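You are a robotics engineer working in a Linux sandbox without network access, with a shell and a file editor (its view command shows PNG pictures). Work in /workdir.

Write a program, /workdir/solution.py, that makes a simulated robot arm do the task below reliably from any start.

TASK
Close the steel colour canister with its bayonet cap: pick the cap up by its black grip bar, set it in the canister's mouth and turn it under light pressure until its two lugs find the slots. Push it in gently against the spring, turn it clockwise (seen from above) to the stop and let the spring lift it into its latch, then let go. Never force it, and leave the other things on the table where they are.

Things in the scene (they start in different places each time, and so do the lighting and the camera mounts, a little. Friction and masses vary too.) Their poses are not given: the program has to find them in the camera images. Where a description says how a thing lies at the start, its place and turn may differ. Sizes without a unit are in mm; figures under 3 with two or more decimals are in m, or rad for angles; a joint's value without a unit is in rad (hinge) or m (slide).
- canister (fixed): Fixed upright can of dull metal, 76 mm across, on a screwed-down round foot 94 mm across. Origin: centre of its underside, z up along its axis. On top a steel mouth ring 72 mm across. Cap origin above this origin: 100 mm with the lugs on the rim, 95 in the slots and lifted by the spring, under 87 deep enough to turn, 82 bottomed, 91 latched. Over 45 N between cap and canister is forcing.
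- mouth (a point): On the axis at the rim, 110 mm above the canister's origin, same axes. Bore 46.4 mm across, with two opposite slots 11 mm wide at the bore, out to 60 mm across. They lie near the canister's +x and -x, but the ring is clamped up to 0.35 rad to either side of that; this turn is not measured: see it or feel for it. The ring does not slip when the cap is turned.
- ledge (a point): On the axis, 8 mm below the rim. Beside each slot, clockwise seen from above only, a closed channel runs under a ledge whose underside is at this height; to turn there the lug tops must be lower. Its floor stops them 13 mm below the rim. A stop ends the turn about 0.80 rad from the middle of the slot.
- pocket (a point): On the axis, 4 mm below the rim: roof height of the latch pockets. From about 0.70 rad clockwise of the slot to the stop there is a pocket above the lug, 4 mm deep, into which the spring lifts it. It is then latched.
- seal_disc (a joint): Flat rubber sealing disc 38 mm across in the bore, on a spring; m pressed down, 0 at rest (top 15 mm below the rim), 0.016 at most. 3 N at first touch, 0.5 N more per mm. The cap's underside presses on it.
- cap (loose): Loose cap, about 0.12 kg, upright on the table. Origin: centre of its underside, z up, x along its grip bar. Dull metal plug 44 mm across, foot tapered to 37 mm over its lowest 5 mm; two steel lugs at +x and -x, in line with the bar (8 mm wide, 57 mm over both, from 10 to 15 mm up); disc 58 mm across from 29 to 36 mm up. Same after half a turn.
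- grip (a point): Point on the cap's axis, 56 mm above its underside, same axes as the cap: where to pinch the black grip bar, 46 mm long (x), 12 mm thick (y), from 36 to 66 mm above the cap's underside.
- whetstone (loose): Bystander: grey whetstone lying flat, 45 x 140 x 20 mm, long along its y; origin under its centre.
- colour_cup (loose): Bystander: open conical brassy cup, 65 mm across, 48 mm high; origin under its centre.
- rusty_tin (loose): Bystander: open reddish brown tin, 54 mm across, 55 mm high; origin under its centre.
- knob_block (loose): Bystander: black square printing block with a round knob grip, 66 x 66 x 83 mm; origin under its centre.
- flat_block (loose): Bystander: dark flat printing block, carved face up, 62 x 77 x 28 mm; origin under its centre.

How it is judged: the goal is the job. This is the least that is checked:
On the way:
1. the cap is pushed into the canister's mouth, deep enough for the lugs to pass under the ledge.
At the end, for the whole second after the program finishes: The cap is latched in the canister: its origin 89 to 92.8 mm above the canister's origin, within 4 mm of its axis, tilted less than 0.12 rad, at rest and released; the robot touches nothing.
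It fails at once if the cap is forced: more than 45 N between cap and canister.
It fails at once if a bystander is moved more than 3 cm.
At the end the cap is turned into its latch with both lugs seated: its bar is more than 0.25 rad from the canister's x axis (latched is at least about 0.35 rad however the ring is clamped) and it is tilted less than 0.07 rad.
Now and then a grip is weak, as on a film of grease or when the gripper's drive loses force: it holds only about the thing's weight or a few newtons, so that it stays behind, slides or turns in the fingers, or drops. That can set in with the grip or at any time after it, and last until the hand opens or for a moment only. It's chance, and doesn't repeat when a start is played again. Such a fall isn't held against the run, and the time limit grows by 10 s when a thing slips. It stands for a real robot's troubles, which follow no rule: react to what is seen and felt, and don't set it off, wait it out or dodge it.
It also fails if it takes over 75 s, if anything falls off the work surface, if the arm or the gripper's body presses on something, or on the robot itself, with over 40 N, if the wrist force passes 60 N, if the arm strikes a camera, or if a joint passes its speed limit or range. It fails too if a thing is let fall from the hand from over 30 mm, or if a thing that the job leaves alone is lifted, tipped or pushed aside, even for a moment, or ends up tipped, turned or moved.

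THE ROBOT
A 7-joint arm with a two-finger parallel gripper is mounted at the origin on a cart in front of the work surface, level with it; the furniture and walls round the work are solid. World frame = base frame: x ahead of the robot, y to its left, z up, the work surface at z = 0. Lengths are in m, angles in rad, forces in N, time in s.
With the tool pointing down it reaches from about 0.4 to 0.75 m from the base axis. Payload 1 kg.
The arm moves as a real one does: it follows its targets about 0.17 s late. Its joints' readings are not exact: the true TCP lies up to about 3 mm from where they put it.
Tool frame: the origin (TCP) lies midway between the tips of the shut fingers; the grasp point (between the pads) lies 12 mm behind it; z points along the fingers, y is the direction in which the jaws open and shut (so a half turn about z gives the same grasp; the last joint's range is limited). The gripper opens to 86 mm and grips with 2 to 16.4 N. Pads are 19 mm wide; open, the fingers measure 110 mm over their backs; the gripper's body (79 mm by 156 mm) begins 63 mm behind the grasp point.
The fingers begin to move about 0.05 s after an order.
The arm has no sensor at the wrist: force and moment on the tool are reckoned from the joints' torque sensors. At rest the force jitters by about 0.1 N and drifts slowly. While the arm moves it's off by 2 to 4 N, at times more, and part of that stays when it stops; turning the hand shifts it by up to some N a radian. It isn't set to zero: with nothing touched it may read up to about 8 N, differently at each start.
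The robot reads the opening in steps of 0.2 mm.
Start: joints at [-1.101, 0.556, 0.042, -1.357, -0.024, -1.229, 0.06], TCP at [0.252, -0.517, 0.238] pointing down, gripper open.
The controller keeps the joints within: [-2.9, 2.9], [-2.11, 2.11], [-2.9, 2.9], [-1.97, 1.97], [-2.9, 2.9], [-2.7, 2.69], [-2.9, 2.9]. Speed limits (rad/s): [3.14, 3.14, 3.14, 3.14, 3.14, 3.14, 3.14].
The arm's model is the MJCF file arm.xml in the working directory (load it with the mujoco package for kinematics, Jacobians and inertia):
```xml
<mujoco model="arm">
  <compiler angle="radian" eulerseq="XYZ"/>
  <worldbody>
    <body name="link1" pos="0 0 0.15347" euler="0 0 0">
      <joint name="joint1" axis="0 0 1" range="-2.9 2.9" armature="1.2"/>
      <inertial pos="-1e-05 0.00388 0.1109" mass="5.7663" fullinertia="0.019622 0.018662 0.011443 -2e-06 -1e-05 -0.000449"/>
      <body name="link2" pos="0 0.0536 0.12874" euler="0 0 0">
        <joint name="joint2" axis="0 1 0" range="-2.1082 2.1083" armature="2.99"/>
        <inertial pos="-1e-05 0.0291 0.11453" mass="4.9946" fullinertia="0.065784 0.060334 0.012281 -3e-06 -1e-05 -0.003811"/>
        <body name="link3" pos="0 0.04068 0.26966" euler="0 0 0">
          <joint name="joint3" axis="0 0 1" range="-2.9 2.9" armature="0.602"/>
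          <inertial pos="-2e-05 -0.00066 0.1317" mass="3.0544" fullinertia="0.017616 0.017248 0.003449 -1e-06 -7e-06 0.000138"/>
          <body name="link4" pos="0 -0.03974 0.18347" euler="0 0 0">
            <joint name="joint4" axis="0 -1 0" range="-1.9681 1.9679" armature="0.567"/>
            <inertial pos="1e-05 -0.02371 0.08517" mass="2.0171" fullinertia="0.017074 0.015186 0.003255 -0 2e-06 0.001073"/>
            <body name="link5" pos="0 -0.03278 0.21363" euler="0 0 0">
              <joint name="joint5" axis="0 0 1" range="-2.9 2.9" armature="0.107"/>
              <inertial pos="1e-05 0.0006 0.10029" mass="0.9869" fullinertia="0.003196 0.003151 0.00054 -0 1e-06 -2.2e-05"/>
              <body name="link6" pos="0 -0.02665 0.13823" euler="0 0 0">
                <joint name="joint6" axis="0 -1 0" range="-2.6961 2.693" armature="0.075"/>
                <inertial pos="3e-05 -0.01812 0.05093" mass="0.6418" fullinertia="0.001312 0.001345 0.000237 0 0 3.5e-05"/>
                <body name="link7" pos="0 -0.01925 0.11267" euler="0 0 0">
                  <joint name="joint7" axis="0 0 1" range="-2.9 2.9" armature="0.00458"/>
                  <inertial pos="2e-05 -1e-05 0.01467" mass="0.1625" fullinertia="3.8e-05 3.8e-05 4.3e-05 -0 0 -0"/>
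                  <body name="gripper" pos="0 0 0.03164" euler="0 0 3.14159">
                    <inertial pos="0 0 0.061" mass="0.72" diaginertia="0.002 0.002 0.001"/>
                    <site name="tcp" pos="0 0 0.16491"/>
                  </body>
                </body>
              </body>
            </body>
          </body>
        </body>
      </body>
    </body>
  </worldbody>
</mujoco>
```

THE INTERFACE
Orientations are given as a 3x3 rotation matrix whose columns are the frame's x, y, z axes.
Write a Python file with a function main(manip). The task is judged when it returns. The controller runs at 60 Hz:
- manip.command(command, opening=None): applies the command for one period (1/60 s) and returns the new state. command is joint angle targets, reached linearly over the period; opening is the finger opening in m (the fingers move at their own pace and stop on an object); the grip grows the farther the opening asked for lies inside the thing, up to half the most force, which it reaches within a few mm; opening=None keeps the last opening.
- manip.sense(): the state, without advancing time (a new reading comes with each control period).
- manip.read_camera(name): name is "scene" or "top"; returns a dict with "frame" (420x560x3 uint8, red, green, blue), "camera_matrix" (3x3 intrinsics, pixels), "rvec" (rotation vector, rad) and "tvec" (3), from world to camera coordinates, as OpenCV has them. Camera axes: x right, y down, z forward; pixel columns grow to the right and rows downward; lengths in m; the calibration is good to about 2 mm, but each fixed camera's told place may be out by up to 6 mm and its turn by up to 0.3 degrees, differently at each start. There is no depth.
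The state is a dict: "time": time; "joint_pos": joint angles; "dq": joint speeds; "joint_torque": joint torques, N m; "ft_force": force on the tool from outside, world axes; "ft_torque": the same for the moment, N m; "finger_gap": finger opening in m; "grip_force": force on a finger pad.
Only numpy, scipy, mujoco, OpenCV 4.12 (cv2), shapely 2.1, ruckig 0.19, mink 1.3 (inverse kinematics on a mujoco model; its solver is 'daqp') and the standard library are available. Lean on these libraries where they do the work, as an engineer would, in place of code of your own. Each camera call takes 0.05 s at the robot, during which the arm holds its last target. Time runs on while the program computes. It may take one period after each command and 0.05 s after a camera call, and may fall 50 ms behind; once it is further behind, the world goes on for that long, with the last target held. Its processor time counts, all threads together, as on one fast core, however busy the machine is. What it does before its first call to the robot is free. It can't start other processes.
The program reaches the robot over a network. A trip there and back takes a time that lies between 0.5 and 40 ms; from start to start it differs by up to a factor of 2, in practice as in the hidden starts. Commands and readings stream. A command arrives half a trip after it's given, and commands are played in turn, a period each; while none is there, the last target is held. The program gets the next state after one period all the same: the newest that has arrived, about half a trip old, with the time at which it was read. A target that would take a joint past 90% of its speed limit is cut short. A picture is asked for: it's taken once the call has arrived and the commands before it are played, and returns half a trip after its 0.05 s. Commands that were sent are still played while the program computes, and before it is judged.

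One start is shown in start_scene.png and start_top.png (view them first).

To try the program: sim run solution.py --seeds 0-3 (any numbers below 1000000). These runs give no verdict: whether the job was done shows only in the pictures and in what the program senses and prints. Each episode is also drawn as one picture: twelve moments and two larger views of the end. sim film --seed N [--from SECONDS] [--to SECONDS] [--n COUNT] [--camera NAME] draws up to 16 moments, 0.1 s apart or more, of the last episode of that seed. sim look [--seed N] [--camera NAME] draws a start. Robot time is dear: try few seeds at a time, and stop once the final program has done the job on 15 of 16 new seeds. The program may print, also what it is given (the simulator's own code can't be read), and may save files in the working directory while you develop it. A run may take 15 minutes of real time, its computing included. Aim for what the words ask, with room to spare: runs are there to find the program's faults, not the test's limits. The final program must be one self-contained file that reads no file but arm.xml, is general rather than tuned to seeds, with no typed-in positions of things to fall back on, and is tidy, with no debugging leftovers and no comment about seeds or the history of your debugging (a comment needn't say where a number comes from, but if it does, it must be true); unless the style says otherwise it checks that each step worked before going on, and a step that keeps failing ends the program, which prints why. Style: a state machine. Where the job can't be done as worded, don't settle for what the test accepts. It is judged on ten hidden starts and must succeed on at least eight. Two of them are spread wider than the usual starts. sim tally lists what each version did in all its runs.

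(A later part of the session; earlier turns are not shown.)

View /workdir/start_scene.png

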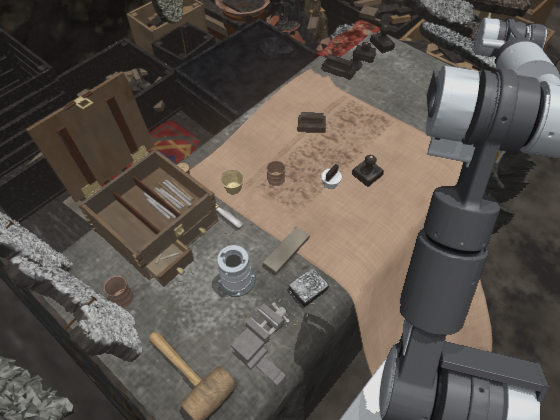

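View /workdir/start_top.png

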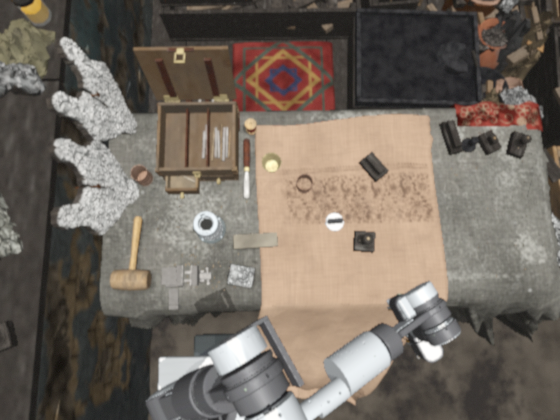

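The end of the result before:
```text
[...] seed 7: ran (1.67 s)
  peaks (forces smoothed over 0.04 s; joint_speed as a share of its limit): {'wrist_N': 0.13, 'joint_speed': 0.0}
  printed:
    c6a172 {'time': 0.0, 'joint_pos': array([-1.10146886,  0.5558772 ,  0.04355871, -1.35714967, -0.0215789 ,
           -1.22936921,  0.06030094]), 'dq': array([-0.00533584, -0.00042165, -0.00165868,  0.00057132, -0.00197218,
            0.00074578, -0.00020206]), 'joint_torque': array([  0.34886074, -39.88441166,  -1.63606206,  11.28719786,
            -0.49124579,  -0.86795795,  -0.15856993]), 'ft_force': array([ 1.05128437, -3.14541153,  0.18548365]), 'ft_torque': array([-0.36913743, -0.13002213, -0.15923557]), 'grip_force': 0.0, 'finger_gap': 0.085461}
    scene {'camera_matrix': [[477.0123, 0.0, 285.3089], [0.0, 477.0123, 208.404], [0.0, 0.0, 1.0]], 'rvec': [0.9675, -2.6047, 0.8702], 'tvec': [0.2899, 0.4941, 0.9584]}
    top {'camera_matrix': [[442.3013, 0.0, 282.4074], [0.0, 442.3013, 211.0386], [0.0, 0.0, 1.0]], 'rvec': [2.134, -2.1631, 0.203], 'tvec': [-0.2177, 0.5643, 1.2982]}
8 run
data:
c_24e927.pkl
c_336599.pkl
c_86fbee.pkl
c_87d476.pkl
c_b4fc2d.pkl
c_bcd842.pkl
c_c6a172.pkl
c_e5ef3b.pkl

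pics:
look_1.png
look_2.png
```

```bash
cd /workdir; cat > v.py <<'E'
import pickle,cv2,numpy as np
H='86fbee 24e927 87d476 e5ef3b b4fc2d 336599 bcd842 c6a172'.split()
D=[pickle.load(open(f'data/c_{h}.pkl','rb')) for h in H]
for n in('top','scene'):
    ims=[]
    for d in D:
        f=np.mean([c['frame'] for c in d[n]],0)
        print(np.std(d[n][0]['frame'].astype(float)-d[n][1]['frame'])/1.41, [np.round(-cv2.Rodrigues(c['rvec'])[0].T@c['tvec'],3) for c in d[n][:1]])
        f=f[120:320,150:430] if n=='top' else f[110:340,160:440]
        ims.append(cv2.resize(f.astype(np.uint8),None,fx=2,fy=2,interpolation=cv2.INTER_CUBIC))
    ims.append(ims[0]*0)
    cv2.imwrite(f'pics/m_{n}.png',np.vstack([np.hstack(ims[i:i+3]) for i in(0,3,6)])[...,::-1])
E
python v.py
```

View /workdir/pics/m_top.png

View /workdir/pics/m_scene.png

```text
0.8885529117205708 [array([ 0.343, -0.187,  1.385])]
0.9039521532216377 [array([ 0.343, -0.198,  1.381])]
0.9134011753667949 [array([ 0.329, -0.205,  1.41 ])]
0.9180709104659334 [array([ 0.344, -0.206,  1.404])]
0.9400363224418185 [array([ 0.345, -0.2  ,  1.377])]
1.0138381130369265 [array([ 0.319, -0.199,  1.407])]
0.9975207988637377 [array([ 0.327, -0.218,  1.408])]
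1.0181953920236417 [array([ 0.344, -0.189,  1.377])]
0.620416706729381 [array([0.106, 0.317, 1.068])]
0.607226140154834 [array([0.122, 0.335, 1.07 ])]
0.6827289311079613 [array([0.101, 0.317, 1.076])]
0.6642534014185263 [array([0.111, 0.328, 1.081])]
0.6657001479976041 [array([0.117, 0.339, 1.092])]
0.6949631932169728 [array([0.113, 0.345, 1.069])]
0.6369775891770211 [array([0.124, 0.345, 1.093])]
0.6365843464311995 [array([0.092, 0.324, 1.065])]
```

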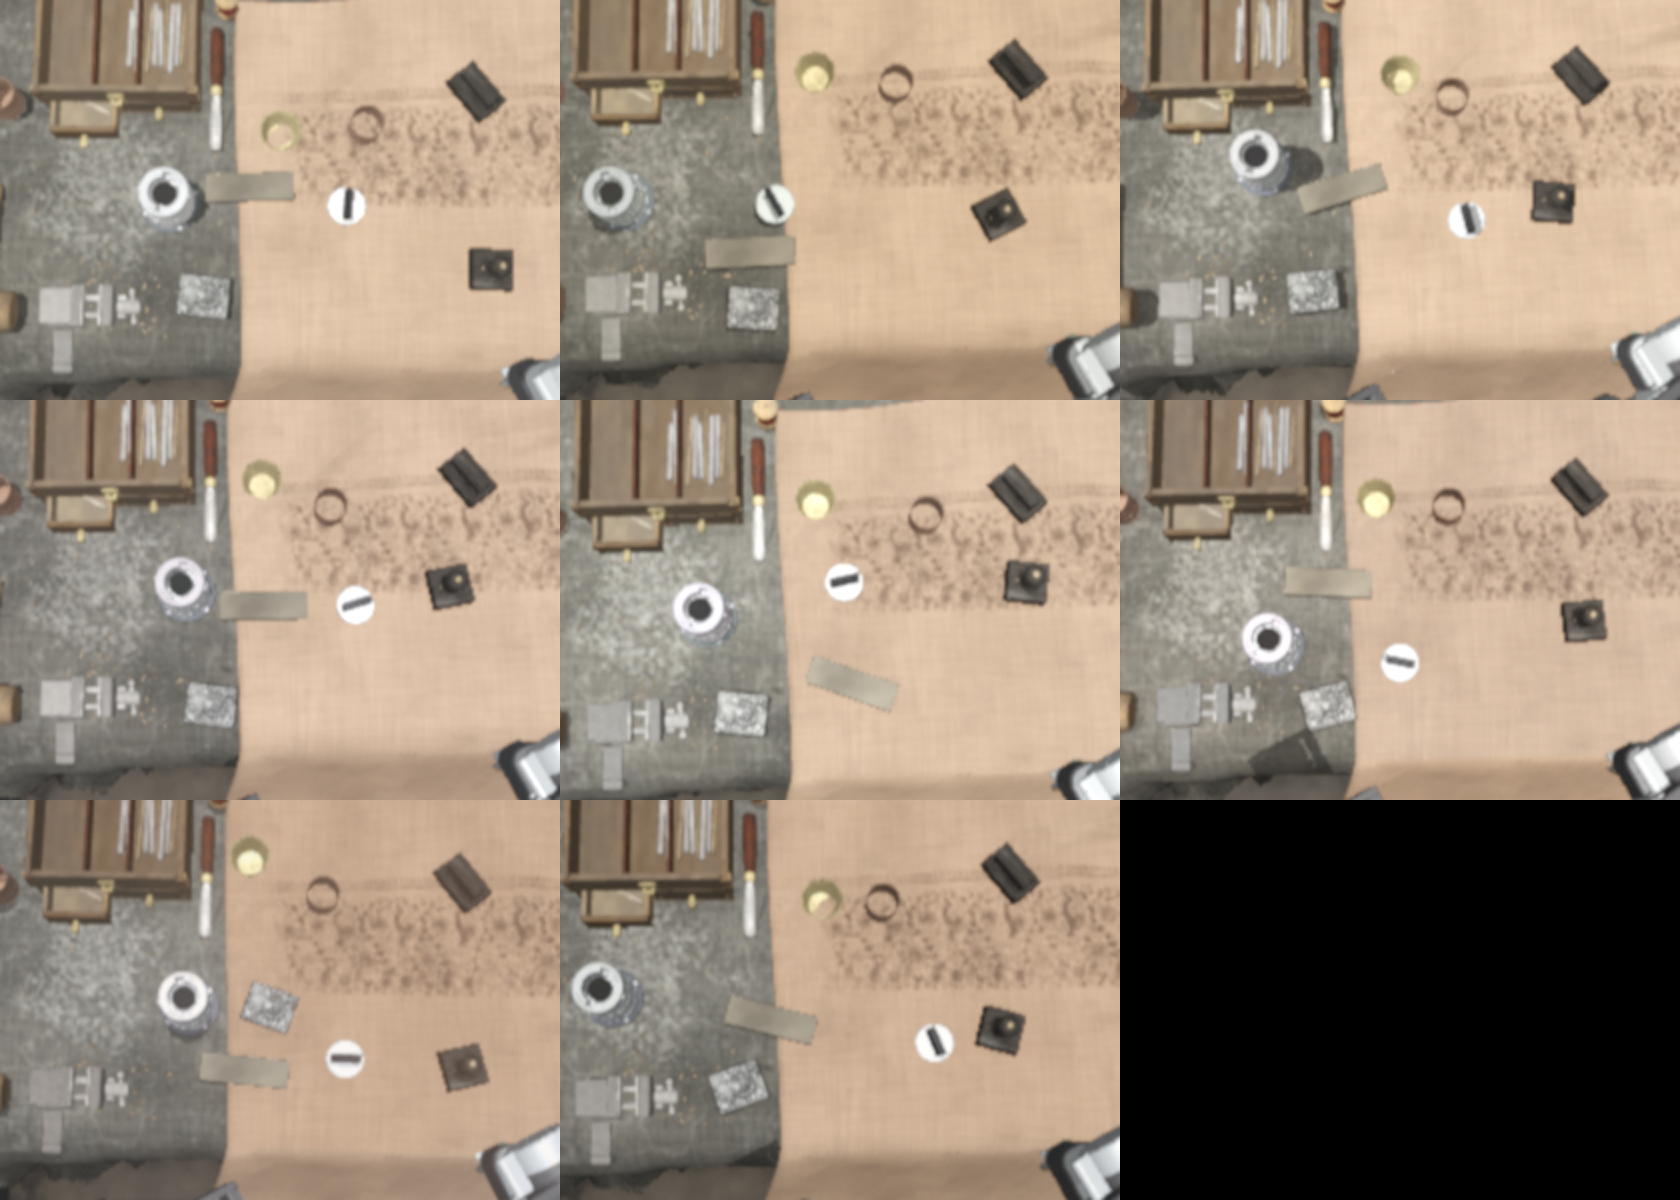

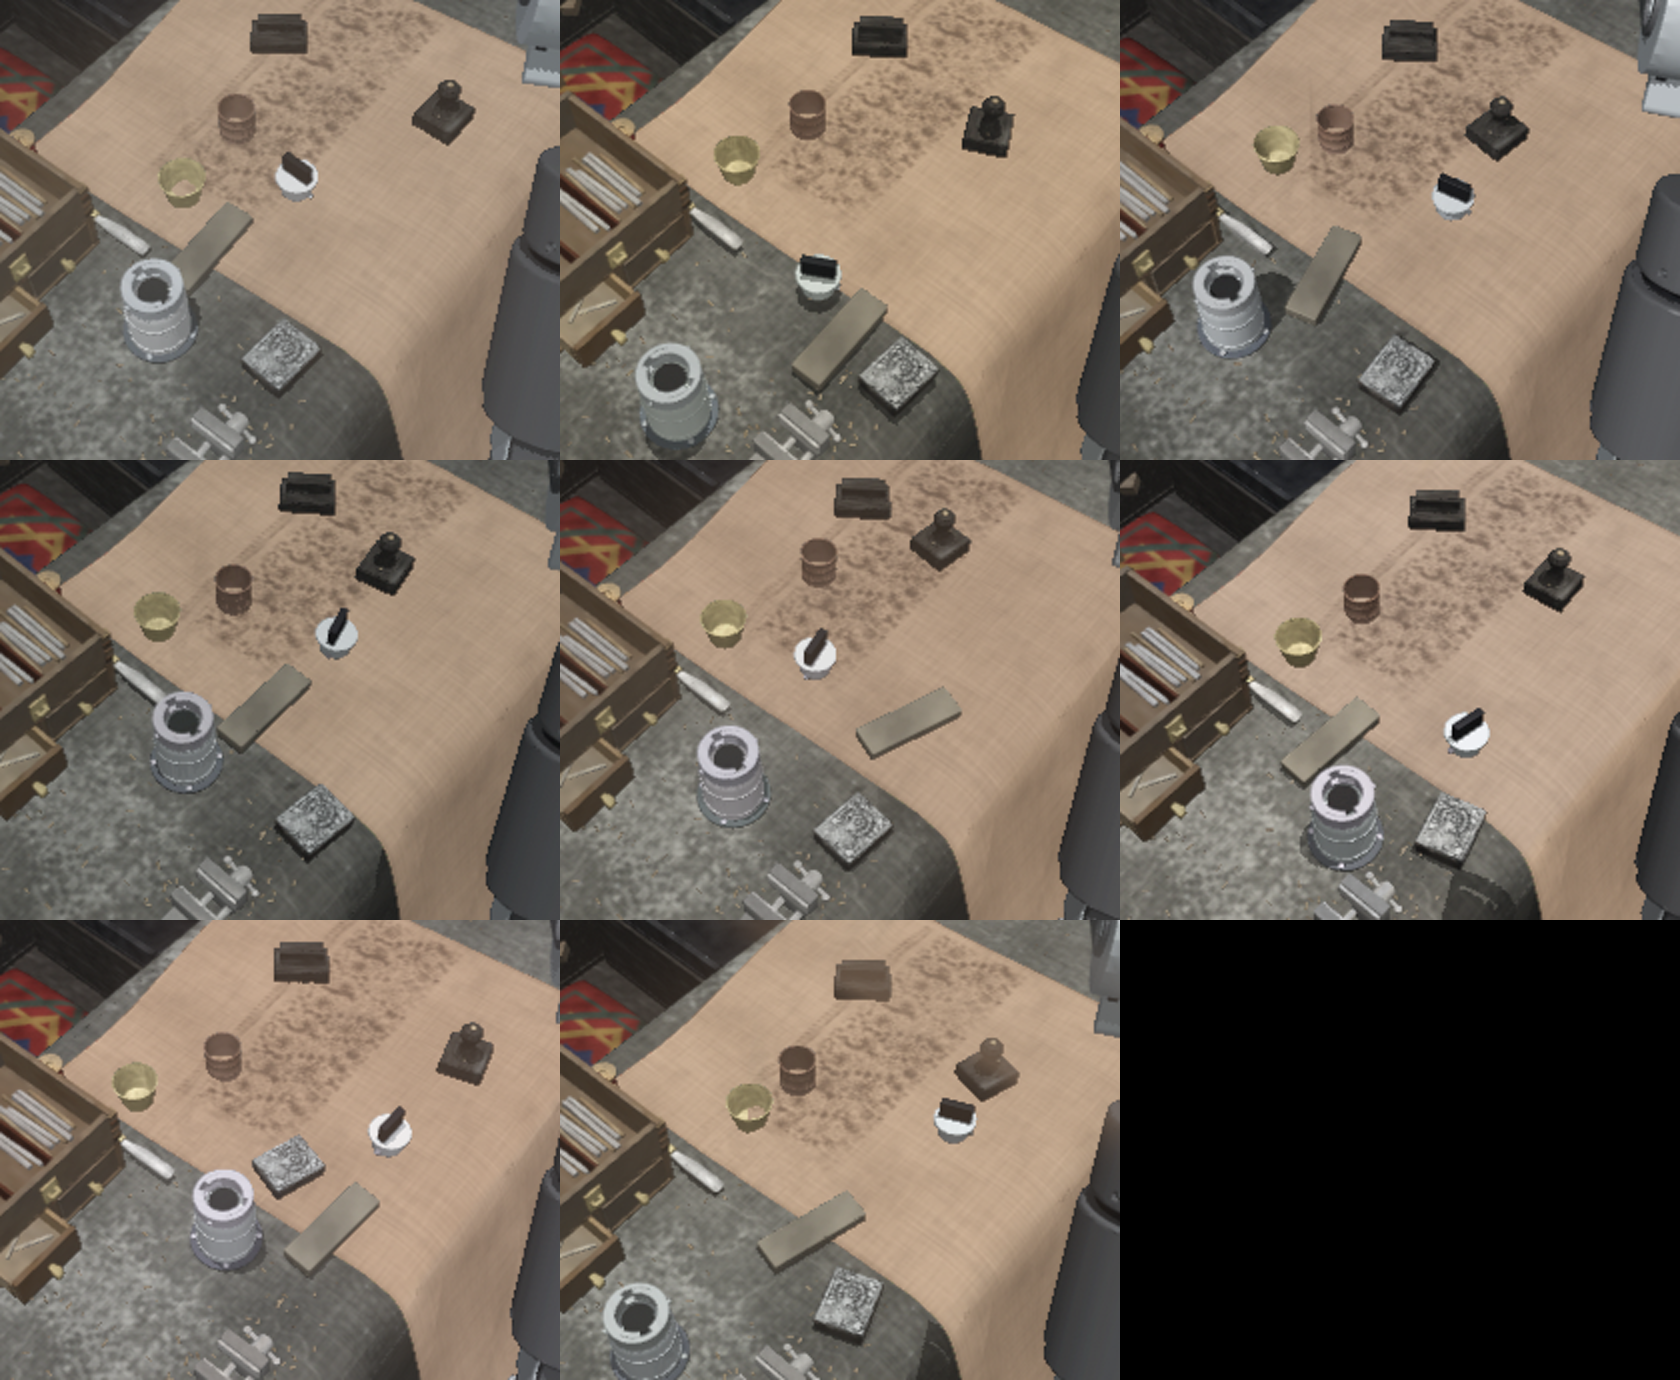

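```bash
cd /workdir; cat > v2.py <<'E'
import pickle,cv2,numpy as np
H='86fbee 24e927 87d476 e5ef3b b4fc2d 336599 bcd842 c6a172'.split()
D=[pickle.load(open(f'data/c_{h}.pkl','rb')) for h in H]
can=[(165,193),(610-560,192),(1255-1120,155),(180,183),(700-560,208),(1268-1120,238),(183,197),(600-560,188)]
cap=[(347,205),(775-560,204),(1466-1120,220),(356,205),(844-560,182),(1400-1120,262),(345,258),(935-560,242)]
def back(c,uv,z):
    R=cv2.Rodrigues(c['rvec'])[0];o=-R.T@c['tvec'];d=R.T@np.linalg.solve(c['camera_matrix'],[*uv,1]);return o+d*(z-o[2])/d[2]
def rect(c,p,h=.06,n=200):
    g=np.linspace(h,-h,n);X,Y=np.meshgrid(g,g,indexing='ij')
    P=np.stack([X+p[0],Y+p[1],0*X+p[2]],-1);R=cv2.Rodrigues(c['rvec'])[0]
    u=(P@R.T+c['tvec'])@c['camera_matrix'].T;u=(u[...,:2]/u[...,2:]).astype('f')
    return cv2.remap(c['frame'],u[...,0],u[...,1],cv2.INTER_CUBIC)
rows=[]
for pts,z in((can,.11),(cap,.036)):
  for n in('top','scene'):
    r=[]
    for d,uv in zip(D,pts):
        p=back(d['top'][0],(uv[0]/2+150,uv[1]/2+120),z);r.append(rect(d[n][0],p,n=230))
        if n=='top':print(p.round(3))
    rows.append(np.hstack(r))
cv2.imwrite('pics/r.png',np.vstack(rows)[...,::-1])
E
python v2.py
```

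View /workdir/pics/r.png

```text
[ 0.557 -0.044  0.11 ]
[0.532 0.105 0.11 ]
[ 0.605 -0.008  0.11 ]
[ 0.555 -0.076  0.11 ]
[ 0.544 -0.029  0.11 ]
[ 0.483 -0.031  0.11 ]
[ 0.525 -0.091  0.11 ]
[0.546 0.101 0.11 ]
[ 0.551 -0.316  0.036]
[ 0.519 -0.13   0.036]
[ 0.507 -0.327  0.036]
[ 0.529 -0.344  0.036]
[ 0.589 -0.242  0.036]
[ 0.451 -0.226  0.036]
[ 0.447 -0.338  0.036]
[ 0.469 -0.392  0.036]
```

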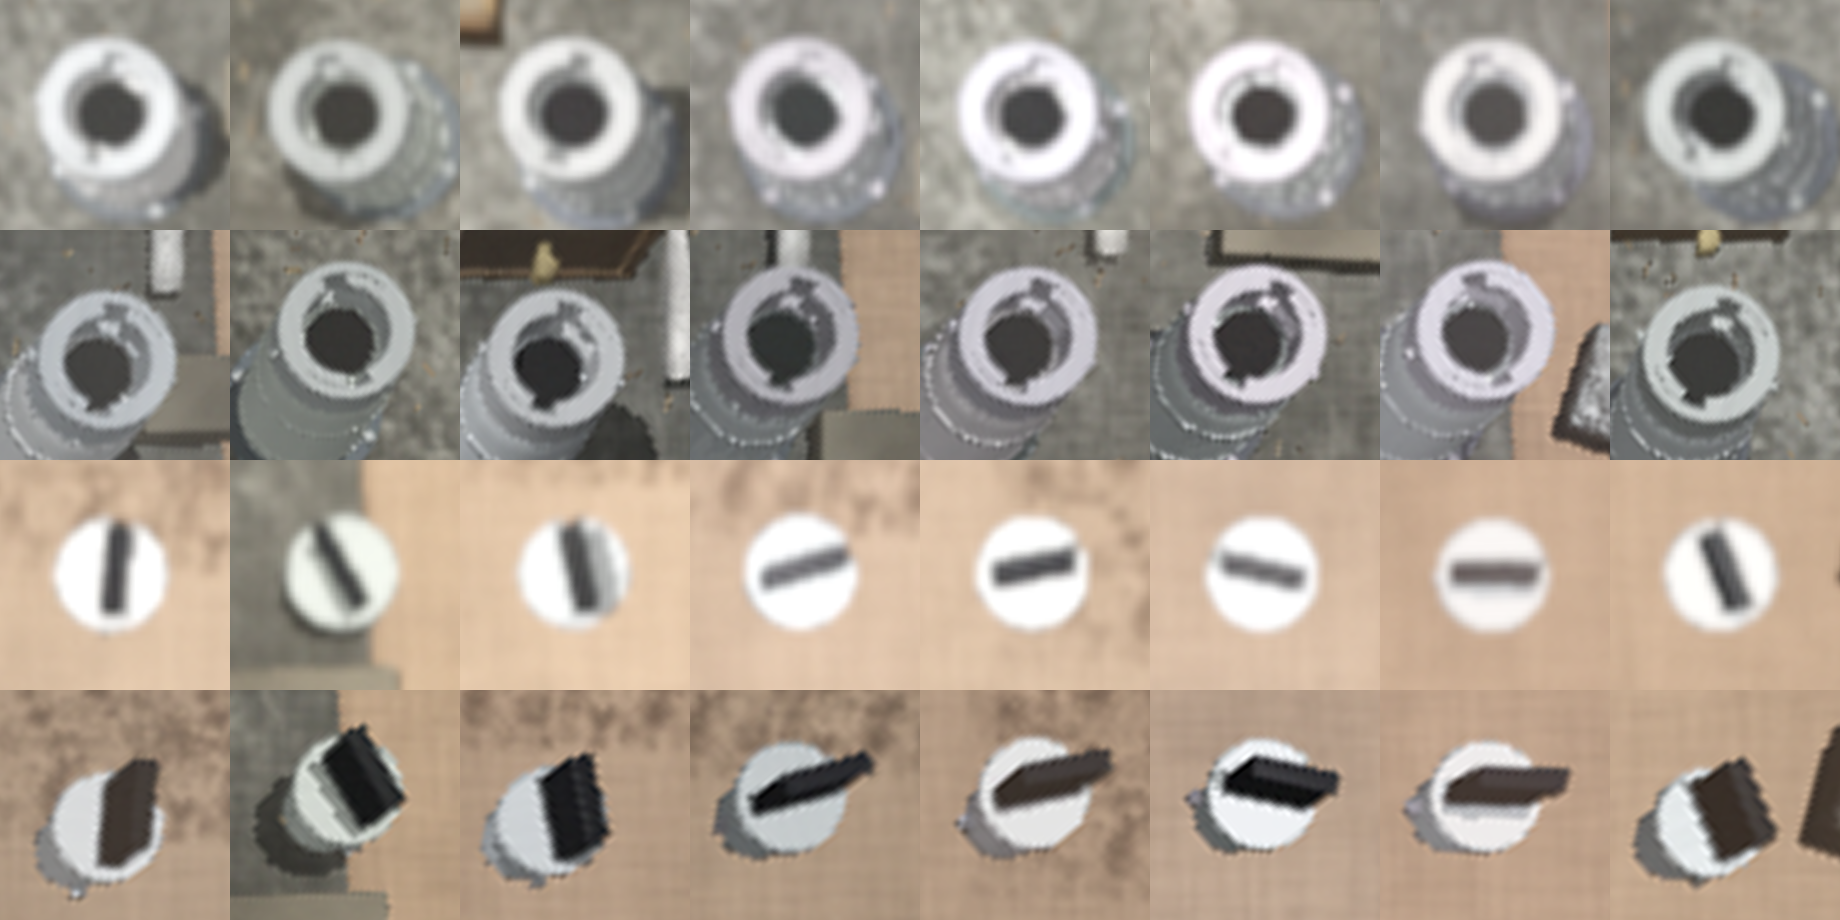

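```bash
cd /workdir; cat > vis.py <<'E'
import cv2
import numpy as np
from scipy.ndimage import gaussian_filter1d, map_coordinates
from scipy.spatial.transform import Rotation

RIM_Z, RING_R, BORE_R, SEAL_R, SEAL_Z = 0.110, 0.036, 0.0232, 0.019, 0.095
DISC_R, DISC_LOW, DISC_TOP, PLUG_R = 0.029, 0.029, 0.036, 0.022
BAR_HALF, BAR_TOP = (0.023, 0.006), 0.066

def rot_z(a):
    c, s = np.cos(a), np.sin(a)
    return np.array([[c, -s, 0], [s, c, 0], [0, 0, 1.0]])

def half_turn(a):
    return (a + np.pi / 2) % np.pi - np.pi / 2

def circle(r, z, n=48):
    a = np.arange(n) * 2 * np.pi / n
    return np.c_[r * np.cos(a), r * np.sin(a), np.full(n, z)]

def box(hx, hy, z0, z1):
    return np.array([[x, y, z] for x in (-hx, hx) for y in (-hy, hy) for z in (z0, z1)])

class View:
    """One calibrated picture. Its grey value is the weakest colour channel: high on metal only."""
    def __init__(self, shot):
        self.K = np.asarray(shot["camera_matrix"], float)
        self.R = cv2.Rodrigues(np.asarray(shot["rvec"], float))[0]
        self.t = np.asarray(shot["tvec"], float).ravel()
        self.eye = -self.R.T @ self.t
        self.frame = shot["frame"]
        self.grey = shot["frame"].min(axis=2).astype(np.float32)
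        self.smooth = cv2.GaussianBlur(self.grey, (0, 0), 0.6)

    def project(self, pts):
        u = (pts @ self.R.T + self.t) @ self.K.T
        return u[..., :2] / u[..., 2:]

    def sample(self, uv):
        return map_coordinates(self.smooth, [uv[..., 1], uv[..., 0]], order=1, mode="nearest")

    def plan(self, xs, ys, z):
        x, y = np.meshgrid(xs, ys, indexing="ij")
        uv = self.project(np.stack([x, y, np.full_like(x, z)], -1)).astype(np.float32)
        return cv2.remap(self.grey, uv[..., 0], uv[..., 1], cv2.INTER_LINEAR, borderMode=cv2.BORDER_REPLICATE)

    def outline(self, verts, hidden_by=(), sign=1):
        """Points and image normals (bright to dark) on the visible outline of a convex body."""
        uv = self.project(verts)
        hull = cv2.convexHull(uv.astype(np.float32), returnPoints=False).ravel()
        a, b = hull, np.roll(hull, -1)
        side = uv[b] - uv[a]
        length = np.linalg.norm(side, axis=1)
        count = np.maximum(1, np.round(length / 1.2)).astype(int)
        k = np.repeat(np.arange(len(a)), count)
        s = (np.arange(len(k)) - np.repeat(np.cumsum(count) - count, count) + 0.5) / count[k]
        pts = verts[a[k]] + s[:, None] * (verts[b[k]] - verts[a[k]])
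        normal = side[k, ::-1] * [1, -1] / length[k, None]
        at = self.project(pts)
        normal *= sign * np.sign(np.sum(normal * (at - uv.mean(0)), axis=1))[:, None]
        keep = np.ones(len(pts), bool)
        for body in hidden_by:
            poly = cv2.convexHull(self.project(body).astype(np.float32))
            keep &= [cv2.pointPolygonTest(poly, (float(u), float(v)), True) < -1.0 for u, v in at]
        return pts[keep], normal[keep]

    def contrast(self, uv, normal):
        """Saturating bright-to-dark step across edge points, -1 to 1."""
        return np.tanh((self.sample(uv - 0.7 * normal) - self.sample(uv + 0.7 * normal)) / 40)

def join(*edges):
    return tuple(np.concatenate(part) for part in zip(*edges))

def canister_edges(view, pose):
    at = pose[:3]
    return join(view.outline(circle(RING_R, RIM_Z) + at), view.outline(circle(BORE_R, RIM_Z) + at, sign=-1))

def cap_edges(view, pose):
    place = lambda v: v @ rot_z(pose[3]).T + pose[:3]
    bar = place(box(*BAR_HALF, DISC_TOP, BAR_TOP))
    disc = place(np.r_[circle(DISC_R, DISC_TOP), circle(DISC_R, DISC_LOW)])
    return join(view.outline(disc, [bar]), view.outline(bar, sign=-1))

def shift_search(view, edges, pose, reach, step=0.002):
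    """The best level shift of a model within reach, and its score."""
    pts, normal = edges(view, pose)
    g = np.arange(-reach, reach + step / 2, step)
    shifts = np.stack(np.meshgrid(g, g, [0.0]), -1).reshape(-1, 3)
    moves = view.project(pts.mean(0) + shifts) - view.project(pts.mean(0))
    score = view.contrast(view.project(pts) + moves[:, None], normal).mean(1)
    return pose + np.r_[shifts[score.argmax()], 0], score.max()

def refine(view, edges, pose, free):
    """Fit the free parts of (x, y, z, yaw) to the edges near the model's outline."""
    pose = np.array(pose, float)
    along = np.arange(-3, 3.01, 0.25)
    for width in (1.5, 1.5, 1.0, 1.0, 0.8):
        pts, normal = edges(view, pose)
        uv = view.project(pts)
        line = uv[:, None] + along[:, None] * normal[:, None]
        step = view.sample(line - 0.5 * normal[:, None]) - view.sample(line + 0.5 * normal[:, None])
        peak = np.clip((step * np.exp(-0.5 * (along / (1.5 * width)) ** 2)).argmax(1), 0, len(along) - 1)
        top = np.maximum(step, 0) ** 2 * (np.abs(along - along[peak, None]) <= 1.0)
        miss = top @ along / (top.sum(1) + 1e-6)
        weight = np.clip(step[np.arange(len(pts)), peak] / 25, 0, 1) / (1 + (miss / (0.6 * width)) ** 2)
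        motions = [*np.eye(3), np.cross([0, 0, 1.0], pts - pose[:3])]
        jac = np.stack([np.sum((view.project(pts + 1e-4 * motions[i]) - uv) * normal, 1) / 1e-4 for i in free], 1)
        root = np.sqrt(weight)
        pose[list(free)] += np.linalg.lstsq(jac * root[:, None], miss * root, rcond=None)[0]
    pts, normal = edges(view, pose)
    return pose, view.contrast(view.project(pts), normal).mean()

def candidates(view, z, profile, count):
    """Places in reach where a round pattern of grey values matches best on the plane at z."""
    px = 0.003
    xs, ys = np.arange(0.20, 0.90, px), np.arange(-0.70, 0.60, px)
    g = np.arange(-14, 15) * px
    template = np.interp(np.hypot(*np.meshgrid(g, g)), *profile).astype(np.float32)
    match = cv2.matchTemplate(view.plan(xs, ys, z), template, cv2.TM_CCOEFF)
    found = []
    for _ in range(count):
        i, j = np.unravel_index(match.argmax(), match.shape)
        found.append(np.array([xs[i + 14], ys[j + 14], 0, 0]))
        match[max(i - 10, 0):i + 11, max(j - 10, 0):j + 11] = -np.inf
    return found

def find_canister(views):
    best = None
    for guess in candidates(views["top"], RIM_Z, ([0.016, 0.024, 0.034, 0.038], [-1.5, 1, 1, 0]), 6):
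        fits = {}
        for name, reach in (("top", 0.008), ("scene", 0.024)):
            start, _ = shift_search(views[name], canister_edges, guess, reach)
            fits[name] = refine(views[name], canister_edges, start, (0, 1))
        score = min(s for _, s in fits.values())
        if best is None or score > best[1]:
            best = {n: p for n, (p, _) in fits.items()}, score
    return best

def find_slots(view, centre):
    a = np.arange(180) * np.pi / 90
    r = np.linspace(0.025, 0.0285, 4)[:, None]
    ring = view.sample(view.project(np.stack([r * np.cos(a), r * np.sin(a), RIM_Z + 0 * r * a], -1) + centre[:3])).mean(0)
    dark = np.clip(1 - ring / np.median(ring), 0, 0.3).reshape(2, 90).mean(0)
    dark = gaussian_filter1d(dark, 3.5, mode="wrap")
    return half_turn(a[dark.argmax()]), dark.max()

def fit_cap(views, guess, reach=0.008):
    tries = [shift_search(views["top"], cap_edges, np.r_[guess[:3], yaw], reach) for yaw in np.arange(12) * np.pi / 12]
    top = refine(views["top"], cap_edges, max(tries, key=lambda t: t[1])[0], (0, 1, 3))
    start, _ = shift_search(views["scene"], cap_edges, top[0], 0.024)
    return {"top": top, "scene": refine(views["scene"], cap_edges, start, (0, 1, 3))}

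def find_cap(views):
    fits = [fit_cap(views, g) for g in candidates(views["top"], DISC_TOP, ([0.008, 0.018, 0.027, 0.032], [0.3, 1, 1, 0]), 6)]
    print([[round(s,2) for _,s in f.values()] for f in fits])
    return max(fits, key=lambda f: min(s for _, s in f.values()))
E
cat > v3.py <<'E'
from vis import *
import pickle,time
np.set_printoptions(precision=4,suppress=True)
H='86fbee 24e927 87d476 e5ef3b b4fc2d 336599 bcd842 c6a172'.split()
def draw(v,pts,c,h=24,k=5):
    c=np.round(v.project(c)).astype(int);im=cv2.resize(v.frame[c[1]-h:c[1]+h,c[0]-h:c[0]+h],None,fx=k,fy=k,interpolation=cv2.INTER_CUBIC)
    for u in v.project(pts): cv2.circle(im,tuple(np.round((u-c+h+.5)*k-.5).astype(int)),1,(255,0,0),-1)
    return im
if __name__=='__main__':
  cols=[]
  for h in H:
    d=pickle.load(open(f'data/c_{h}.pkl','rb'));V={n:View(d[n][0]) for n in('top','scene')}
    t=time.time();can,s=find_canister(V);cap=find_cap(V);sl=find_slots(V['scene'],can['scene']);
    print(h,round(time.time()-t,2),can['top'],s,sl,find_slots(V['top'],can['top']),cap['top'][0],'\n   diff',can['scene']-can['top'],cap['scene'][0]-cap['top'][0])
    ln=np.array([[r*np.cos(sl[0]),r*np.sin(sl[0]),.11] for r in(-.034,-.032,-.03,.03,.032,.034)])
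    cols.append(np.vstack([draw(V[n],np.r_[canister_edges(V[n],can[n])[0],ln+can[n][:3]],can[n][:3]+[0,0,.11]) for n in V]+[draw(V[n],cap_edges(V[n],cap[n][0])[0],cap[n][0][:3]+[0,0,.036]) for n in V]))
  cv2.imwrite('pics/r.png',np.hstack(cols)[...,::-1])
E
python v3.py
```

View /workdir/pics/r.png

```text
[[np.float32(0.21), np.float32(0.05)], [np.float32(0.25), np.float32(0.08)], [np.float32(0.22), np.float32(0.03)], [np.float32(0.84), np.float32(0.79)], [np.float32(0.4), np.float32(0.31)], [np.float32(0.23), np.float32(0.15)]]
86fbee 0.22 [ 0.5609 -0.0396  0.      0.    ] 0.71942425 (np.float64(-0.17453292519943275), np.float32(0.27982068)) (np.float64(-0.24434609527920603), np.float32(0.11219202)) [ 0.5518 -0.3151  0.     -0.1172] 
   diff [-0.0117 -0.0001  0.      0.    ] [-0.0098  0.0001  0.     -0.031 ]
[[np.float32(0.21), np.float32(0.08)], [np.float32(0.83), np.float32(0.79)], [np.float32(0.21), np.float32(0.15)], [np.float32(0.26), np.float32(0.07)], [np.float32(0.19), np.float32(0.13)], [np.float32(0.22), np.float32(0.03)]]
24e927 0.22 [0.5337 0.1094 0.     0.    ] 0.7138249 (np.float64(0.27925268031909267), np.float32(0.26210213)) (np.float64(0.24434609527920603), np.float32(0.093975745)) [ 0.5208 -0.1277  0.      0.4699] 
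   diff [ 0.006  -0.0049  0.      0.    ] [ 0.0072 -0.0047  0.      0.0288]
[[np.float32(0.23), np.float32(0.07)], [np.float32(0.3), np.float32(0.14)], [np.float32(0.22), np.float32(0.12)], [np.float32(0.18), np.float32(0.12)], [np.float32(0.4), np.float32(0.32)], [np.float32(0.28), np.float32(0.38)]]
87d476 0.22 [ 0.6089 -0.0051  0.      0.    ] 0.7765731 (np.float64(-0.24434609527920603), np.float32(0.28600714)) (np.float64(-0.24434609527920603), np.float32(0.19092661)) [ 0.8565 -0.0267  0.      0.0726] 
   diff [-0.0105  0.0069  0.      0.    ] [-0.001   0.0223  0.      0.0189]
[[np.float32(0.2), np.float32(0.05)], [np.float32(0.31), np.float32(0.16)], [np.float32(0.8), np.float32(0.78)], [np.float32(0.23), np.float32(0.15)], [np.float32(0.21), np.float32(0.13)], [np.float32(0.3), np.float32(0.35)]]
e5ef3b 0.21 [ 0.5589 -0.0738  0.      0.    ] 0.7132144 (np.float64(-0.24434609527920603), np.float32(0.29046267)) (np.float64(-0.17453292519943275), np.float32(0.0395594)) [ 0.5309 -0.342   0.      1.8877] 
   diff [0.002  0.0047 0.     0.    ] [0.0036 0.0033 0.     0.0049]
[[np.float32(0.23), np.float32(0.06)], [np.float32(0.3), np.float32(0.14)], [np.float32(0.24), np.float32(0.12)], [np.float32(0.18), np.float32(0.15)], [np.float32(0.81), np.float32(0.85)], [np.float32(0.22), np.float32(0.03)]]
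b4fc2d 0.21 [ 0.5465 -0.0256  0.      0.    ] 0.7349035 (np.float64(-0.2792526803190931), np.float32(0.28785986)) (np.float64(-0.24434609527920603), np.float32(0.07280965)) [ 0.5907 -0.2404  0.      1.807 ] 
   diff [ 0.0024 -0.0004  0.      0.    ] [ 0.0054 -0.0028  0.     -0.0145]
[[np.float32(0.23), np.float32(0.1)], [np.float32(0.33), np.float32(0.11)], [np.float32(0.24), np.float32(0.14)], [np.float32(0.8), np.float32(0.83)], [np.float32(0.23), np.float32(0.13)], [np.float32(0.25), np.float32(0.06)]]
336599 0.21 [ 0.4853 -0.0272  0.      0.    ] 0.7143235 (np.float64(-0.48869219055841207), np.float32(0.2910762)) (np.float64(-0.45378560551852587), np.float32(0.040303767)) [ 0.4515 -0.2251  0.      1.3349] 
   diff [ 0.0036 -0.0004  0.      0.    ] [ 0.0063 -0.0025  0.      0.0945]
[[np.float32(0.22), np.float32(0.08)], [np.float32(0.79), np.float32(0.84)], [np.float32(0.23), np.float32(0.14)], [np.float32(0.28), np.float32(0.14)], [np.float32(0.2), np.float32(0.09)], [np.float32(0.22), np.float32(0.05)]]
bcd842 0.23 [ 0.5285 -0.0883  0.      0.    ] 0.7246414 (np.float64(0.27925268031909267), np.float32(0.24644473)) (np.float64(0.24434609527920603), np.float32(0.095371544)) [ 0.4467 -0.3374  0.      1.5719] 
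   diff [0.0049 0.0023 0.     0.    ] [0.0054 0.0014 0.     0.0118]
[[np.float32(0.22), np.float32(0.08)], [np.float32(0.29), np.float32(0.09)], [np.float32(0.24), np.float32(0.07)], [np.float32(0.8), np.float32(0.76)], [np.float32(0.23), np.float32(0.04)], [np.float32(0.39), np.float32(0.32)]]
c6a172 0.25 [0.5486 0.1063 0.     0.    ] 0.7716449 (np.float64(-0.3490658503988655), np.float32(0.2903889)) (np.float64(-0.3839724354387526), np.float32(0.11288665)) [ 0.4692 -0.3906  0.      0.3924] 
   diff [-0.0066  0.0014  0.      0.    ] [-0.0082  0.0044  0.      0.0215]
```

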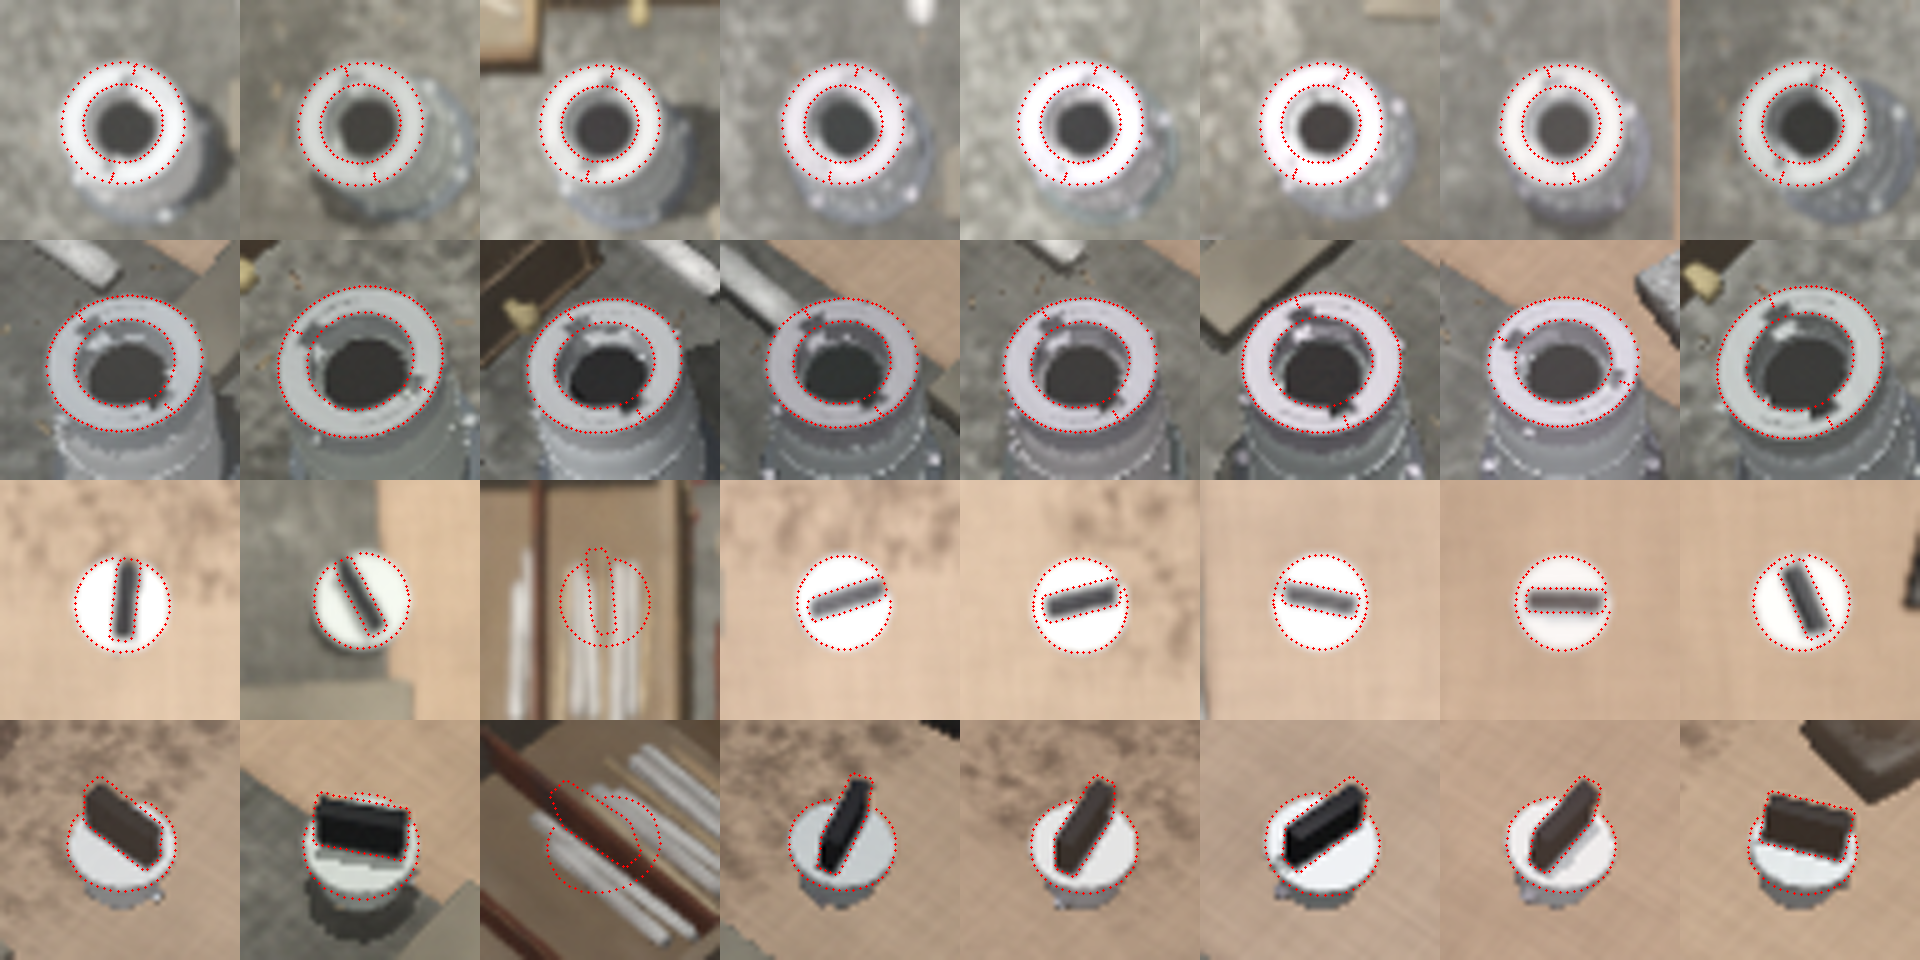

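```bash
cd /workdir; python - <<'E'
s=open('vis.py').read()
a=s.index('def candidates');b=s.index('def find_canister')
s=s[:a]+'''def candidates(view, z, patterns, count=5):
    """Places in reach where a pattern of grey values matches best on the plane at z."""
    px, half = 0.003, 14
    xs, ys = np.arange(0.20, 0.90, px), np.arange(-0.70, 0.60, px)
    plan = view.plan(xs, ys, z)
    x, y = np.mgrid[-half:half + 1, -half:half + 1] * px
    templates = [cv2.GaussianBlur(p.astype(np.float32), (0, 0), 1.0) for p in patterns(x, y)]
    match = np.max([cv2.matchTemplate(plan, t, cv2.TM_CCOEFF_NORMED) for t in templates], axis=0)
    found = []
    for _ in range(count):
        i, j = np.unravel_index(match.argmax(), match.shape)
        found.append(np.array([xs[i + half], ys[j + half], 0, 0]))
        match[max(i - 10, 0):i + 11, max(j - 10, 0):j + 11] = -1
    return found

def canister_patterns(x, y):
    r = np.hypot(x, y)
    return [np.select([r < SEAL_R, r < BORE_R, r < RING_R], [-1, 0, 1], 0)]

def cap_patterns(x, y):
    for a in np.arange(8) * np.pi / 8:
        c, s = np.cos(a), np.sin(a)
        bar = (abs(c * x + s * y) < BAR_HALF[0]) & (abs(c * y - s * x) < BAR_HALF[1])
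        yield np.select([bar, np.hypot(x, y) < DISC_R], [-0.7, 1], 0)

'''+s[b:]
s=s.replace('([0.016, 0.024, 0.034, 0.038], [-1.5, 1, 1, 0]), 6','canister_patterns').replace('([0.008, 0.018, 0.027, 0.032], [0.3, 1, 1, 0]), 6','cap_patterns').replace('round(s,2)','round(float(s),2)')
open('vis.py','w').write(s)
E
python v3.py | grep '^\[\['
cat > arm.py <<'E'
import mujoco
DT=1/60
class Arm:
    def __init__(self, manip):
        self.manip=manip
        self.model=mujoco.MjModel.from_xml_path("arm.xml"); self.data=mujoco.MjData(self.model)
        self.state=manip.sense()
        self.q=np.array(self.state["joint_pos"]); self.home=self.q.copy()
        self.pose=self.fk(self.q); self.opening=None; self.log=[]; self.tag=0
    def frame(self,q):
        self.data.qpos[:]=q; mujoco.mj_kinematics(self.model,self.data)
        return self.data.site_xpos[0].copy(), self.data.site_xmat[0].reshape(3,3).copy()
    def fk(self,q):
        p,R=self.frame(q)
        yaw=np.arctan2(R[1,0],R[0,0]); ref=q[0]+q[2]-q[4]-q[6]
        return np.r_[p,ref+(yaw-ref+np.pi)%(2*np.pi)-np.pi]
    def ik(self,pose):
        goal=rot_z(pose[3])@np.diag([1,-1,-1.]); q=self.q.copy(); J=np.zeros((6,7))
        for _ in range(2):
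            p,R=self.frame(q); mujoco.mj_comPos(self.model,self.data); mujoco.mj_jacSite(self.model,self.data,J[:3],J[3:],0)
            e=np.r_[pose[:3]-p,cv2.Rodrigues(goal@R.T)[0].ravel()]
            free=[0,1,3,4,5,6]
            q[free]+=np.linalg.solve(J[:,free],e)
        return q
    def step(self,pose):
        self.pose=np.array(pose); self.q=self.ik(self.pose)
        s=self.state=self.manip.command(self.q,self.opening)
        self.log.append(np.r_[s['time'],self.tag,self.pose,self.fk(s['joint_pos']),s['ft_force'],s['ft_torque'],s['finger_gap'],s['grip_force'],s['joint_torque'],self.q,s['joint_pos']])
    def move(self,goal,v=.25,w=1.5,stop=None):
        a=self.pose.copy(); d=np.array(goal)-a
        T=max(1.875*np.linalg.norm(d[:3])/v,1.875*abs(d[3])/w,.4); n=int(T*60)
        for i in range(1,n+1):
            s=i/n; self.step(a+d*s**3*(10-15*s+6*s*s))
    def wait(self,t):
        for _ in range(int(t*60)): self.step(self.pose)
E
cat > e1.py <<'E'
import pickle
def main(manip):
    np.set_printoptions(precision=4,suppress=True)
    A=Arm(manip); shots=[]
    def shot(): 
        s={n:manip.read_camera(n) for n in('top','scene')}; shots.append((A.fk(A.state['joint_pos']),s)); return {n:View(s[n]) for n in s}
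    V=shot(); can,_=find_canister(V); cap=find_cap(V); print(A.pose,can,cap)
    c=(cap['top'][0]+cap['scene'][0])/2; k=(can['top']+can['scene'])/2
    yaw=half_turn(c[3]+.5)-.5
    A.opening=.045
    A.move([c[0],c[1],.13,yaw],.4); A.tag=1; A.move([c[0],c[1],.044,yaw],.2); A.wait(.4); A.tag=2
    A.opening=0.; A.wait(1.); shot(); A.tag=3
    p=A.pose.copy()
    A.move(p+[0,0,.01,0]);A.wait(.6); A.tag=4
    f0=A.state['ft_force'][2]
    for i in range(400):
        A.step(A.pose-[0,0,.004*DT,0])
        if A.state['ft_force'][2]-f0>14 or A.pose[2]<.038: break
    A.wait(.5); A.tag=5
    A.move(p+[0,0,.13,0]); 
    A.move([k[0],k[1],.044+.12,-1.6],.3); A.tag=6
    for y in(-1.6,-.8,0,.8,1.57):
        A.move([k[0],k[1],.044+.12,y]); A.wait(.5); shot()
    pickle.dump((np.array(A.log),shots,can,cap),open('/workdir/data/e1.pkl','wb'))
E
python - <<'E'
exec(open('vis.py').read());exec(open('arm.py').read())
class M:
    def sense(s): return {'joint_pos':np.array([-1.101, 0.556, 0.042, -1.357, -0.024, -1.229, 0.06])}
A=Arm(M());print(A.pose,A.frame(A.q))
for g in([.45,-.3,.04,-1],[.55,0,.16,0],[.55,0,.16,1.5],[.4,0,.04,0],[.75,0,.17,0]):
    a=A.pose
    for s in np.linspace(0,1,50):A.q=A.ik(a+s*(g-a))
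    A.pose=A.fk(A.q);print(A.pose.round(3),A.q.round(2))
E
```

```text
[[0.84, 0.79], [0.4, 0.31], [0.23, 0.15], [0.27, 0.32], [0.31, 0.35]]
[[0.83, 0.79], [0.39, 0.32], [0.25, 0.34], [0.16, 0.19], [0.28, 0.34]]
[[0.69, 0.72], [0.4, 0.32], [0.29, 0.25], [0.19, 0.14], [0.28, 0.38]]
[[0.8, 0.78], [0.39, 0.3], [0.21, 0.18], [0.27, 0.35], [0.31, 0.35]]
[[0.81, 0.85], [0.41, 0.3], [0.27, 0.34], [0.3, 0.35], [0.02, 0.06]]
[[0.8, 0.83], [0.41, 0.32], [0.29, 0.36], [0.26, 0.36], [0.12, 0.2]]
[[0.79, 0.84], [0.37, 0.32], [0.25, 0.36], [0.05, 0.07], [0.1, 0.15]]
[[0.8, 0.76], [0.4, 0.32], [0.26, 0.36], [0.28, 0.36], [0.07, 0.06]]
[ 0.25161863 -0.51709426  0.23836855 -1.11727389] (array([ 0.25161863, -0.51709426,  0.23836855]), array([[ 4.38134596e-01, -8.98909312e-01, -3.54451638e-04],
       [-8.98909376e-01, -4.38134514e-01, -2.86495544e-04],
       [ 1.02236016e-04,  4.44143510e-04, -9.99999896e-01]]))
[ 0.45 -0.3   0.04 -1.  ] [-0.57  0.74  0.04 -1.69 -0.04 -0.71  0.49]
[ 0.55 -0.    0.16  0.  ] [ 0.02  0.58  0.04 -1.56 -0.03 -1.    0.07]
[0.55 0.   0.16 1.5 ] [ 0.02  0.58  0.04 -1.56 -0.03 -1.   -1.43]
[0.4  0.   0.04 0.  ] [ 0.03  0.56  0.04 -2.13 -0.05 -0.45  0.11]
[ 0.75 -0.    0.17 -0.  ] [ 0.02  1.06  0.04 -0.57 -0.04 -1.51  0.04]
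```

```bash
cd /workdir; sed -i 's/-1.6\],.3)/-.7],.3)/; s/for y in(-1.6,-.8,0,.8,1.57)/for y in(-.7,0,.87,2.44)/' e1.py; cat vis.py arm.py e1.py > t.py; sim run t.py --seeds 0; ls pics
```

```text
seed 0: ran (20.68 s, 0.18 s of it while the program computed)
  peaks (forces smoothed over 0.04 s; joint_speed as a share of its limit): {'wrist_N': 2.12, 'joint_speed': 0.47}
  printed:
    [[0.84, 0.79], [0.4, 0.31], [0.23, 0.14], [0.27, 0.33], [0.31, 0.35]]
    [ 0.2527 -0.5164  0.2382 -1.1175] {'top': array([ 0.5609, -0.0396,  0.    ,  0.    ]), 'scene': array([ 0.5492, -0.0397,  0.    ,  0.    ])} {'top': (array([ 0.5518, -0.3151,  0.    , -0.1175]), np.float32(0.8373127)), 'scene': (array([ 0.542 , -0.315 ,  0.    , -0.1482]), np.float32(0.7871577))}
seed 0 drawn, picture: /workdir/pics/film_9_0.png
1 run
film_9_0.png
look_1.png
look_2.png
m_scene.png
m_top.png
r.png
```

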